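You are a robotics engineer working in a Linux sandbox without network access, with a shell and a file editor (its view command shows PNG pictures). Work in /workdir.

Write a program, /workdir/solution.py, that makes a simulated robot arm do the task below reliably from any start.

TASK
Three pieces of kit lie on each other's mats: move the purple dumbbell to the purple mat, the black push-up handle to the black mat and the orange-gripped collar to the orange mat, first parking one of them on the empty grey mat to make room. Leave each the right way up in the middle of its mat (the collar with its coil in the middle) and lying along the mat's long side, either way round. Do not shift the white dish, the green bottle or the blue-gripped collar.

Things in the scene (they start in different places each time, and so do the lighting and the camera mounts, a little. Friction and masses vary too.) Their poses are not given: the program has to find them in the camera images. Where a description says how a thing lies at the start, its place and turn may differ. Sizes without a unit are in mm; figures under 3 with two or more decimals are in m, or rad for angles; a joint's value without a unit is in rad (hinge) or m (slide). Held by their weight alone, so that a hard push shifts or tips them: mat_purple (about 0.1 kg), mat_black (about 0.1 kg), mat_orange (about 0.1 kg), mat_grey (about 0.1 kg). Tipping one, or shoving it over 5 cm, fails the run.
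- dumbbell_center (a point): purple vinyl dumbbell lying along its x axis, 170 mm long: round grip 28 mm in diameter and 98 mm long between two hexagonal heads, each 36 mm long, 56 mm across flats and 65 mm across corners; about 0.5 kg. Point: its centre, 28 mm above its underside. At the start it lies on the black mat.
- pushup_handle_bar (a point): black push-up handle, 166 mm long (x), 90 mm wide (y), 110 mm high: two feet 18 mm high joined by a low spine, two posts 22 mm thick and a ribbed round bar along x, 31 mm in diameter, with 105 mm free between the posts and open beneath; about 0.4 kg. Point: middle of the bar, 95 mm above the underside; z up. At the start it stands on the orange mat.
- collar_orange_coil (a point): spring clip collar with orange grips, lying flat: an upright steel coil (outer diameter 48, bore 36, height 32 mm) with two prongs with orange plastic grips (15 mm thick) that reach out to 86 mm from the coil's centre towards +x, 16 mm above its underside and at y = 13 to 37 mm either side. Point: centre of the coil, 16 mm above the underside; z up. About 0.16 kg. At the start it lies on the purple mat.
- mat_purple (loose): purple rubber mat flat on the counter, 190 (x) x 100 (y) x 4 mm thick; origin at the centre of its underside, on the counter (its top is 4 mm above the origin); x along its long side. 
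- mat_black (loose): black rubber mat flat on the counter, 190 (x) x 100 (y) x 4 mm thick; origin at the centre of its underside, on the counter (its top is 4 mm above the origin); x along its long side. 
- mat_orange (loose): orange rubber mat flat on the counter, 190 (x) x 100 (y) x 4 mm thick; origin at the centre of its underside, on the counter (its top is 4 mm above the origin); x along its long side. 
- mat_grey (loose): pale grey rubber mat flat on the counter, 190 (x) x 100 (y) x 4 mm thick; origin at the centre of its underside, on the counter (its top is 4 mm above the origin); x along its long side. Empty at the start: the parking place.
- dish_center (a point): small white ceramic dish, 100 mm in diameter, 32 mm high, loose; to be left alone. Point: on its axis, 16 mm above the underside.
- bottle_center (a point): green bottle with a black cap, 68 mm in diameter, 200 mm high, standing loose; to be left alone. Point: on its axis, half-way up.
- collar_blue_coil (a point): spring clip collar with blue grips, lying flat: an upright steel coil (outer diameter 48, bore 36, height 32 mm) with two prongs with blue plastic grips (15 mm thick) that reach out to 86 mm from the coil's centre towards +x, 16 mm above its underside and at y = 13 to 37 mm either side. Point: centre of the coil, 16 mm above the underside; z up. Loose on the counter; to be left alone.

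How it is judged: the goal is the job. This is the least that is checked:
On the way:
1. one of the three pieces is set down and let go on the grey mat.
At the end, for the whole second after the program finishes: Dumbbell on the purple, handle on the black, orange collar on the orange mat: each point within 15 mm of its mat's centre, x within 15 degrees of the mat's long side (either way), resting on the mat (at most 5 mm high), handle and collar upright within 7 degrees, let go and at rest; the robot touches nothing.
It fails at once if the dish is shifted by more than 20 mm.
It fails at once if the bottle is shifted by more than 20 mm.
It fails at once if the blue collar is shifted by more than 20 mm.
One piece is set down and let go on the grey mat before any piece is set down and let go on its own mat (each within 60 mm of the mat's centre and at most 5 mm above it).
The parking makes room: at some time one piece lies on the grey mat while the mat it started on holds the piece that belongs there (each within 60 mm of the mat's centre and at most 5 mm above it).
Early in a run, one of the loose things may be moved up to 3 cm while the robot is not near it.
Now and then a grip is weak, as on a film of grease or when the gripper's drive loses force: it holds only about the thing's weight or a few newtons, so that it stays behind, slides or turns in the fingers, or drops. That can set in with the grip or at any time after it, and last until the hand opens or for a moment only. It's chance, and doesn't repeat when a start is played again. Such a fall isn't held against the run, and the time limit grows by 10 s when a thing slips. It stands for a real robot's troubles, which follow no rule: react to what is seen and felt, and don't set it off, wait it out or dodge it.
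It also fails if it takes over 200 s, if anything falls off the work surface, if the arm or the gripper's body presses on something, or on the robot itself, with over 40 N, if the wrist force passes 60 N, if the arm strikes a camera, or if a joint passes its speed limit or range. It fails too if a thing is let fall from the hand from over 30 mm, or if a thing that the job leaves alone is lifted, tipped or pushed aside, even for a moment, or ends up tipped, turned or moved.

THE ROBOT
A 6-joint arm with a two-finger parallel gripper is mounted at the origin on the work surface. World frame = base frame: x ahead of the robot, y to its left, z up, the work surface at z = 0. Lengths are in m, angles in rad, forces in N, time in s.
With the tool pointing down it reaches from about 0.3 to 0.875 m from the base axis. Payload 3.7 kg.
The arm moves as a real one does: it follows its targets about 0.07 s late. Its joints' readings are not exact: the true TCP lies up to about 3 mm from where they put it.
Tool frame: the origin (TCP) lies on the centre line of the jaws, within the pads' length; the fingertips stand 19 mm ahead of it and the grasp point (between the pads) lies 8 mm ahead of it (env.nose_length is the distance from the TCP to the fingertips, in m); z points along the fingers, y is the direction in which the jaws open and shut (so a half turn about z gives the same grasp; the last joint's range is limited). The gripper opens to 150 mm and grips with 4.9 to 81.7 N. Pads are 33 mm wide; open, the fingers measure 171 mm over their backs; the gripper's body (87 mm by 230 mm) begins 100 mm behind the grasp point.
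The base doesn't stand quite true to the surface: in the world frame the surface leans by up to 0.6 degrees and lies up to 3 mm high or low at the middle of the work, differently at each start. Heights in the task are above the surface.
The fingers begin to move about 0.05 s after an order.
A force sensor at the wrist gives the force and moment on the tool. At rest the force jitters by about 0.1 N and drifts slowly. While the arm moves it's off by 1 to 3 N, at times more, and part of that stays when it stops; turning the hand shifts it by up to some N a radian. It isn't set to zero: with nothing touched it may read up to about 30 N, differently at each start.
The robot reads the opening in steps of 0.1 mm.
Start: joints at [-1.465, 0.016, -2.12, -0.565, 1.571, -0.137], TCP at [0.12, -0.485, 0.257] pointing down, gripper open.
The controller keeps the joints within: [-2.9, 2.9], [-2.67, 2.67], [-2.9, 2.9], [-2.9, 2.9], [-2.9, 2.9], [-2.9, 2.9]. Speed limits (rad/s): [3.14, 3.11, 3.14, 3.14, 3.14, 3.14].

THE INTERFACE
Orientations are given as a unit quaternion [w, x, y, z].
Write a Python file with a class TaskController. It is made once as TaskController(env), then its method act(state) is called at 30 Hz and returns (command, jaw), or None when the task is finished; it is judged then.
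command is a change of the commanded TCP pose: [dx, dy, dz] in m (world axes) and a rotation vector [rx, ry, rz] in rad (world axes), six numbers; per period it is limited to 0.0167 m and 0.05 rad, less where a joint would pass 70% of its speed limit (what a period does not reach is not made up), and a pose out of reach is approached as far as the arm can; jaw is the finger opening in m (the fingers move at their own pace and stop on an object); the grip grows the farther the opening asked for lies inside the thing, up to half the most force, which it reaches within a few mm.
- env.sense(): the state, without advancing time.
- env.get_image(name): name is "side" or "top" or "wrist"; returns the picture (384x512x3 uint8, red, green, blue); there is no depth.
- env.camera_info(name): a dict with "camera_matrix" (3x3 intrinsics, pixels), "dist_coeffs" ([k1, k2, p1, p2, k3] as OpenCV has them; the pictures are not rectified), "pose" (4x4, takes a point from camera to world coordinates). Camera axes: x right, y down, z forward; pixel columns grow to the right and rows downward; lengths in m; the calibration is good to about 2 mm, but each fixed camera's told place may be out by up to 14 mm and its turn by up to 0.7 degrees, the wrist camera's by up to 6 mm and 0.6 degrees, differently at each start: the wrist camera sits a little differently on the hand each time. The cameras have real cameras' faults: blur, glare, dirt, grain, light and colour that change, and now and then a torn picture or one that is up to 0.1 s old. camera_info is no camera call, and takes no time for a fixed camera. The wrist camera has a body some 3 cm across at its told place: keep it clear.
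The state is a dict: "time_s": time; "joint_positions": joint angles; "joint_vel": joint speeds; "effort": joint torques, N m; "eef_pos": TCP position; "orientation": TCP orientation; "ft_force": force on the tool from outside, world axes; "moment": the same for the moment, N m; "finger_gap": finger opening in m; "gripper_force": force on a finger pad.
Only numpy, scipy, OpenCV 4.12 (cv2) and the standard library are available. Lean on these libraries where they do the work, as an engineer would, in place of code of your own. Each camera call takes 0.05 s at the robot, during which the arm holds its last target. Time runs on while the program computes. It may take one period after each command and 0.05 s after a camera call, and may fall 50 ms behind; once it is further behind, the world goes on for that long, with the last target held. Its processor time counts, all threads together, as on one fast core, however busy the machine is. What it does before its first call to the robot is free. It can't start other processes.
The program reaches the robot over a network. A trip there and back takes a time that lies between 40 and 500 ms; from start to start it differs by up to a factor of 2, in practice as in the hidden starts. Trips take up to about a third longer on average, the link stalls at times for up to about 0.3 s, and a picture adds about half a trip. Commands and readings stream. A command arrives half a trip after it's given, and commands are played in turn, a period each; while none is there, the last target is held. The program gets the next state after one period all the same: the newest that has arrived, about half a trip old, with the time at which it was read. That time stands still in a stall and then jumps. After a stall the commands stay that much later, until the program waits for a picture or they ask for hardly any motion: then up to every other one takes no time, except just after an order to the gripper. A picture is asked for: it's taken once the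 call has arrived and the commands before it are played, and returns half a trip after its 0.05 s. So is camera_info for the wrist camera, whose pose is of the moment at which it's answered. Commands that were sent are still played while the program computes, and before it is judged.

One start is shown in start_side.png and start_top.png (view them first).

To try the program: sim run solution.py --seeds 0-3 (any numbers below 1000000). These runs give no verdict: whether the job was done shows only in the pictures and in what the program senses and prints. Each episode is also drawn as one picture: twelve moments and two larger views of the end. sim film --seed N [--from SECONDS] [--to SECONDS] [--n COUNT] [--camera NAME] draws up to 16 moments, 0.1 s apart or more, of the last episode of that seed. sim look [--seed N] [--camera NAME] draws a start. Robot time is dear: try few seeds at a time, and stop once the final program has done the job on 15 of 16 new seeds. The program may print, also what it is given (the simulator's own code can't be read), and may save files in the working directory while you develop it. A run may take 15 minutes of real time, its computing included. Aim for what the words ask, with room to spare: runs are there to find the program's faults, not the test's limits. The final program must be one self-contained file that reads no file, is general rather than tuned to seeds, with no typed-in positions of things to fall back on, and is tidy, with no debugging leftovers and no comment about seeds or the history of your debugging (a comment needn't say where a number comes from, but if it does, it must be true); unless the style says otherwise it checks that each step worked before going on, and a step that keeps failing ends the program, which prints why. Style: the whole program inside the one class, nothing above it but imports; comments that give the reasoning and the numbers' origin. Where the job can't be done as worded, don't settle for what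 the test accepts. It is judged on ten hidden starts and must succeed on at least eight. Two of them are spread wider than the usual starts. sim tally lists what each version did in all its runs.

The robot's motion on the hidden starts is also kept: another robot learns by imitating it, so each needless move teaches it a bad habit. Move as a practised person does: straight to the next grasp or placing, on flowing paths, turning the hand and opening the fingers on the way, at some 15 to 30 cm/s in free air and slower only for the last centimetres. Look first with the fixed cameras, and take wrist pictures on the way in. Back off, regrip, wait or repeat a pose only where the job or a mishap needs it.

View /workdir/start_side.png

View /workdir/start_top.png

```bash
cd /workdir; ls -la; sim --help; sim run --help; sim look --help; nproc; python3 -c "import cv2,scipy,numpy;print(cv2.__version__,scipy.__version__,numpy.__version__)"
```

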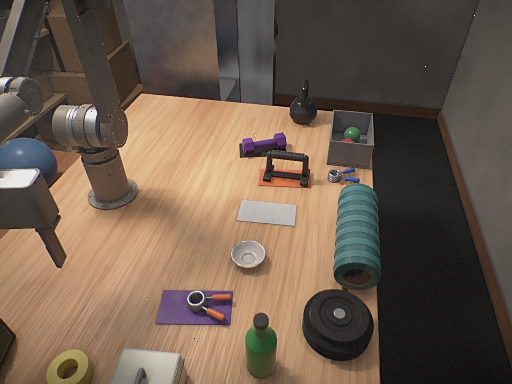

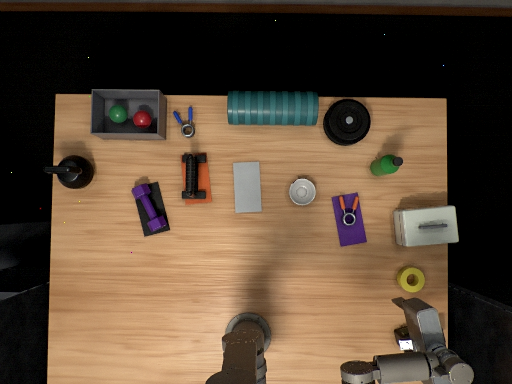

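```text
total 520
drwxr-xr-x  3 agent agent   4096 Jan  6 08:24 .
drwxr-xr-x 23 root  root    4096 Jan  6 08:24 ..
drwxr-xr-x  2 agent agent   4096 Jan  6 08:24 pics
-rw-r--r--  1 agent agent 286712 Jan  1  1970 start_side.png
-rw-r--r--  1 agent agent 232234 Jan  1  1970 start_top.png
usage: sim [-h] {run,look,film,tally} ...

positional arguments:
  {run,look,film,tally}

options:
  -h, --help            show this help message and exit
usage: sim run [-h] [--seeds SEEDS] [--film] program

positional arguments:
  program

options:
  -h, --help     show this help message and exit
  --seeds SEEDS
  --film
usage: sim look [-h] [--seed SEED] [--camera CAMERA]

options:
  -h, --help       show this help message and exit
  --seed SEED
  --camera CAMERA
4
4.12.0 1.16.1 2.3.5
```

```bash
cd /workdir; for s in 1 2 3 4 5 6; do sim look --seed $s --camera top; sim look --seed $s --camera side; done; sim look --seed 1 --camera wrist; ls pics; sim film --help; sim tally
```

```text
picture: /workdir/pics/look_1.png
picture: /workdir/pics/look_2.png
picture: /workdir/pics/look_3.png
picture: /workdir/pics/look_4.png
picture: /workdir/pics/look_5.png
picture: /workdir/pics/look_6.png
picture: /workdir/pics/look_7.png
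picture: /workdir/pics/look_8.png
picture: /workdir/pics/look_9.png
picture: /workdir/pics/look_10.png
picture: /workdir/pics/look_11.png
picture: /workdir/pics/look_12.png
picture: /workdir/pics/look_13.png
look_1.png
look_10.png
look_11.png
look_12.png
look_13.png
look_2.png
look_3.png
look_4.png
look_5.png
look_6.png
look_7.png
look_8.png
look_9.png
usage: sim film [-h] [--seed SEED] [--from START] [--to STOP] [--n N]
                [--camera CAMERA]

options:
  -h, --help       show this help message and exit
  --seed SEED
  --from START
  --to STOP
  --n N
  --camera CAMERA
no runs yet
```

```bash
cd /workdir; python3 -c "
import cv2,numpy as np
I=[cv2.imread(f'pics/look_{i}.png') for i in range(1,14)]
print([i.shape for i in I])
cv2.imwrite('m_top.png',np.vstack([np.hstack(I[0:6:2]),np.hstack(I[6:12:2])]))
cv2.imwrite('m_side.png',np.vstack([np.hstack(I[1:6:2]),np.hstack(I[7:12:2])]))
"
```

View /workdir/m_top.png

View /workdir/m_side.png

View /workdir/pics/look_13.png

```text
[(384, 512, 3), (384, 512, 3), (384, 512, 3), (384, 512, 3), (384, 512, 3), (384, 512, 3), (384, 512, 3), (384, 512, 3), (384, 512, 3), (384, 512, 3), (384, 512, 3), (384, 512, 3), (384, 512, 3)]
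```

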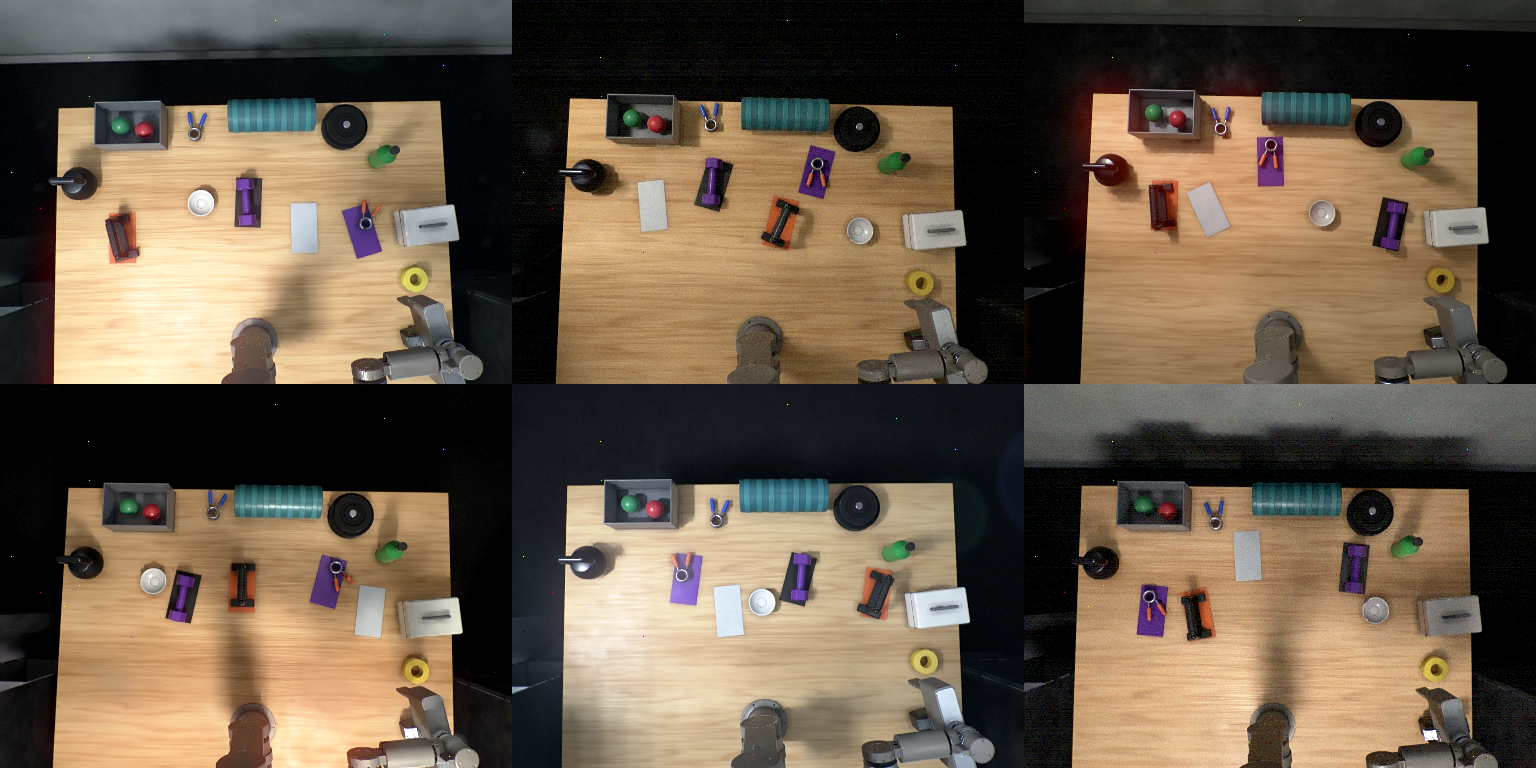

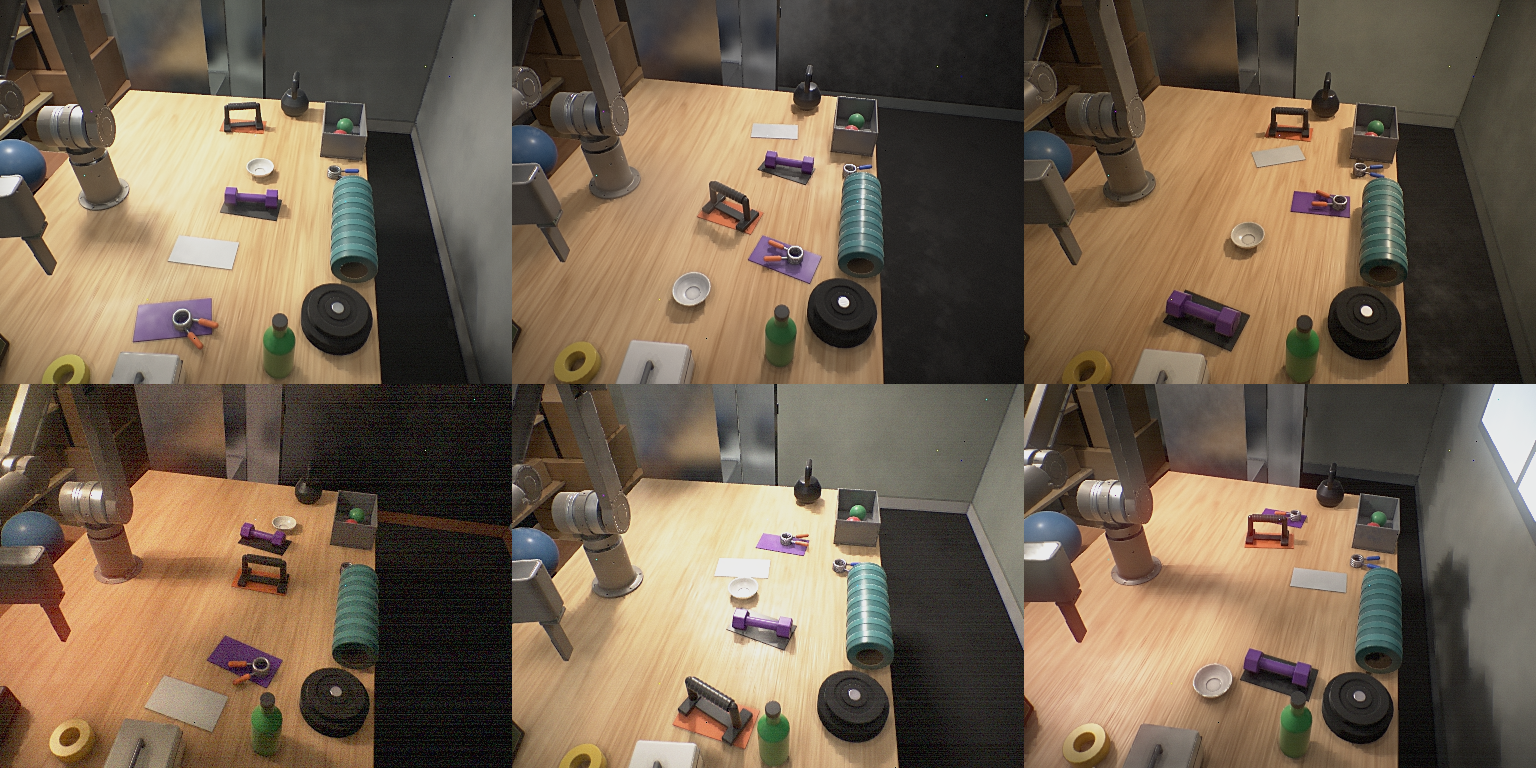

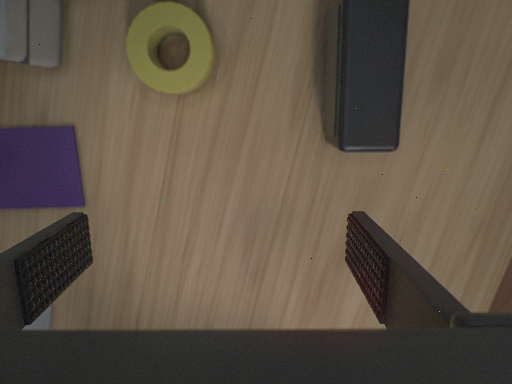

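```bash
cd /workdir; mkdir -p data; cat > probe.py <<'E'
import numpy as np, pickle, time, os
class TaskController:
    def __init__(s, env):
        s.env=env
    def act(s, st):
        e=s.env
        d={'st':st}
        for n in ('top','side','wrist'):
            t=e.sense()['time_s']
            d[n]=[e.get_image(n) for _ in range(2)]; d[n+'_info']=e.camera_info(n)
            print(n,t,e.sense()['time_s'])
        np.set_printoptions(precision=4,suppress=True)
        print(st); print([ (n,d[n+'_info']) for n in ('top','side','wrist')]); print(e.nose_length,[a for a in dir(e) if a[0]!='_'])
        pickle.dump(d,open('data/p_%d.pkl'%int(time.time()*1000),'wb'))
        return None
E
time sim run probe.py --seeds 0-1; ls data pics
```

```text
seed 0: ran (4.4 s)
  peaks (forces smoothed over 0.04 s; joint_speed as a share of its limit): {'wrist_N': 0.04, 'joint_speed': 0.0}
  printed:
    top 0.0 0.8083
    side 0.8083 1.7083
    wrist 1.7083 2.95
    {'time_s': 0.0, 'joint_positions': array([-1.4648,  0.0162, -2.1196, -0.5643,  1.5708, -0.1368]), 'joint_vel': array([ 0.0006, -0.0026, -0.0016, -0.0003, -0.0007, -0.0001]), 'effort': array([ -0.0102, -20.9563,  18.3225,  -4.804 ,  -0.0014,   0.0106]), 'eef_pos': array([ 0.1202, -0.4852,  0.2573]), 'orientation': array([-0.0003,  0.7875, -0.6163, -0.0003]), 'ft_force': array([  4.4287,   8.4206, -14.0987]), 'moment': array([ 0.293 , -0.0135,  0.085 ]), 'gripper_force': 0.0, 'finger_gap': 0.15002400000000002}
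    [('top', {'camera_matrix': array([[368.848 ,   0.    , 257.58  ],
           [  0.    , 368.7307, 191.2493],
           [  0.    ,   0.    ,   1.    ]]), 'dist_coeffs': array([ 0.0076, -0.0499, -0.0001, -0.0005,  0.0331]), 'pose': array([[-0.013 , -0.9979,  0.0634,  0.474 ],
           [-0.9999,  0.0133,  0.0037, -0.0345],
           [-0.0045, -0.0633, -0.998 ,  1.397 ],
           [ 0.    ,  0.    ,  0.    ,  1.    ]])}), ('side', {'camera_matrix': array([[369.616 ,   0.    , 258.4227],
           [  0.    , 369.728 , 193.2013],
           [  0.    ,   0.    ,   1.    ]]), 'dist_coeffs': array([ 0.0059, -0.0444, -0.0001, -0.0001,  0.03  ]), 'pose': array([[ 0.9813,  0.1287, -0.1431,  0.7133],
           [ 0.1924, -0.6446,  0.7399, -0.8682],
           [ 0.003 , -0.7536, -0.6573,  0.8342],
           [ 0.    ,  0.    ,  0.    ,  1.    ]])}), ('wrist', {'camera_matrix': array([[368.264,   0.   , 257.132],
           [  0.   , 368.184, 189.212],
           [  0.   ,   0.   ,   1.   ]]), 'dist_coeffs': array([ 0.007 , -0.0472, -0.0008,  0.0008,  0.0321]), 'pose': array([[-0.9708, -0.2332, -0.0562,  0.1207],
           [-0.2399,  0.9439,  0.227 , -0.5632],
           [ 0.0002,  0.2338, -0.9723,  0.4456],
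           [ 0.    ,  0.    ,  0.    ,  1.    ]])})]
    0.019 ['Unreachable', 'camera_info', 'get_image', 'nose_length', 'sense']
seed 1: ran (4.87 s)
  peaks (forces smoothed over 0.04 s; joint_speed as a share of its limit): {'wrist_N': 0.03, 'joint_speed': 0.0}
  printed:
    top 0.0 0.9417
    side 0.9417 2.0417
    wrist 2.0417 3.4167
    {'time_s': 0.0, 'joint_positions': array([-1.4648,  0.0162, -2.1196, -0.5643,  1.5708, -0.1368]), 'joint_vel': array([-0.0004, -0.0023, -0.0009, -0.0004,  0.0008,  0.0005]), 'effort': array([  0.1734, -21.1017,  18.2899,  -4.7924,   0.0402,   0.025 ]), 'eef_pos': array([ 0.1202, -0.4852,  0.2573]), 'orientation': array([-0.0003,  0.7875, -0.6163, -0.0003]), 'ft_force': array([ 1.2287, -8.0928, -3.6373]), 'moment': array([ 0.0286, -0.0031,  0.0305]), 'gripper_force': 0.0, 'finger_gap': 0.15002400000000002}
    [('top', {'camera_matrix': array([[368.848 ,   0.    , 257.58  ],
           [  0.    , 368.7307, 191.2493],
           [  0.    ,   0.    ,   1.    ]]), 'dist_coeffs': array([ 0.0076, -0.0499, -0.0001, -0.0005,  0.0331]), 'pose': array([[-0.0199, -0.9977,  0.0645,  0.4581],
           [-0.9998,  0.0204,  0.006 , -0.0124],
           [-0.0073, -0.0644, -0.9979,  1.4097],
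           [ 0.    ,  0.    ,  0.    ,  1.    ]])}), ('side', {'camera_matrix': array([[369.616 ,   0.    , 258.4227],
           [  0.    , 369.728 , 193.2013],
           [  0.    ,   0.    ,   1.    ]]), 'dist_coeffs': array([ 0.0059, -0.0444, -0.0001, -0.0001,  0.03  ]), 'pose': array([[ 0.9856,  0.0878, -0.1442,  0.72  ],
           [ 0.1657, -0.6683,  0.7252, -0.8495],
           [-0.0327, -0.7387, -0.6732,  0.8506],
           [ 0.    ,  0.    ,  0.    ,  1.    ]])}), ('wrist', {'camera_matrix': array([[368.264,   0.   , 257.132],
           [  0.   , 368.184, 189.212],
           [  0.   ,   0.   ,   1.   ]]), 'dist_coeffs': array([ 0.007 , -0.0472, -0.0008,  0.0008,  0.0321]), 'pose': array([[-0.9708, -0.2332, -0.0562,  0.1207],
           [-0.2399,  0.9439,  0.227 , -0.5632],
           [ 0.0002,  0.2338, -0.9723,  0.4456],
           [ 0.    ,  0.    ,  0.    ,  1.    ]])})]
    0.019 ['Unreachable', 'camera_info', 'get_image', 'nose_length', 'sense']
2 run
data:
p_1799223958486.pkl
p_1799223959110.pkl

pics:
look_1.png
look_10.png
look_11.png
look_12.png
look_13.png
look_2.png
look_3.png
look_4.png
look_5.png
look_6.png
look_7.png
look_8.png
look_9.png

real	0m4.993s
user	0m0.025s
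sys	0m0.000s
```

```bash
cd /workdir; mkdir -p looks; time for s in $(seq 10 45); do p=$(sim look --seed $s --camera top | awk '{print $2}'); mv $p looks/top_$s.png; done; for s in $(seq 10 21); do p=$(sim look --seed $s --camera wrist | awk '{print $2}'); mv $p looks/wrist_$s.png; done
python3 -c "
import cv2,numpy as np
I=[cv2.imread(f'looks/top_{i}.png')[70:310,30:490] for i in range(10,46)]
for k in range(2): cv2.imwrite(f'm_top{k}.png',np.vstack([np.hstack(I[k*18+r*3:k*18+r*3+3]) for r in range(6)]))
I=[cv2.imread(f'looks/wrist_{i}.png') for i in range(10,22)]
cv2.imwrite('m_w.png',np.vstack([np.hstack(I[r*3:r*3+3]) for r in range(4)]))
"
```

View /workdir/m_top0.png

View /workdir/m_top1.png

View /workdir/m_w.png

```text

real	1m16.643s
user	0m0.991s
sys	0m0.272s
```

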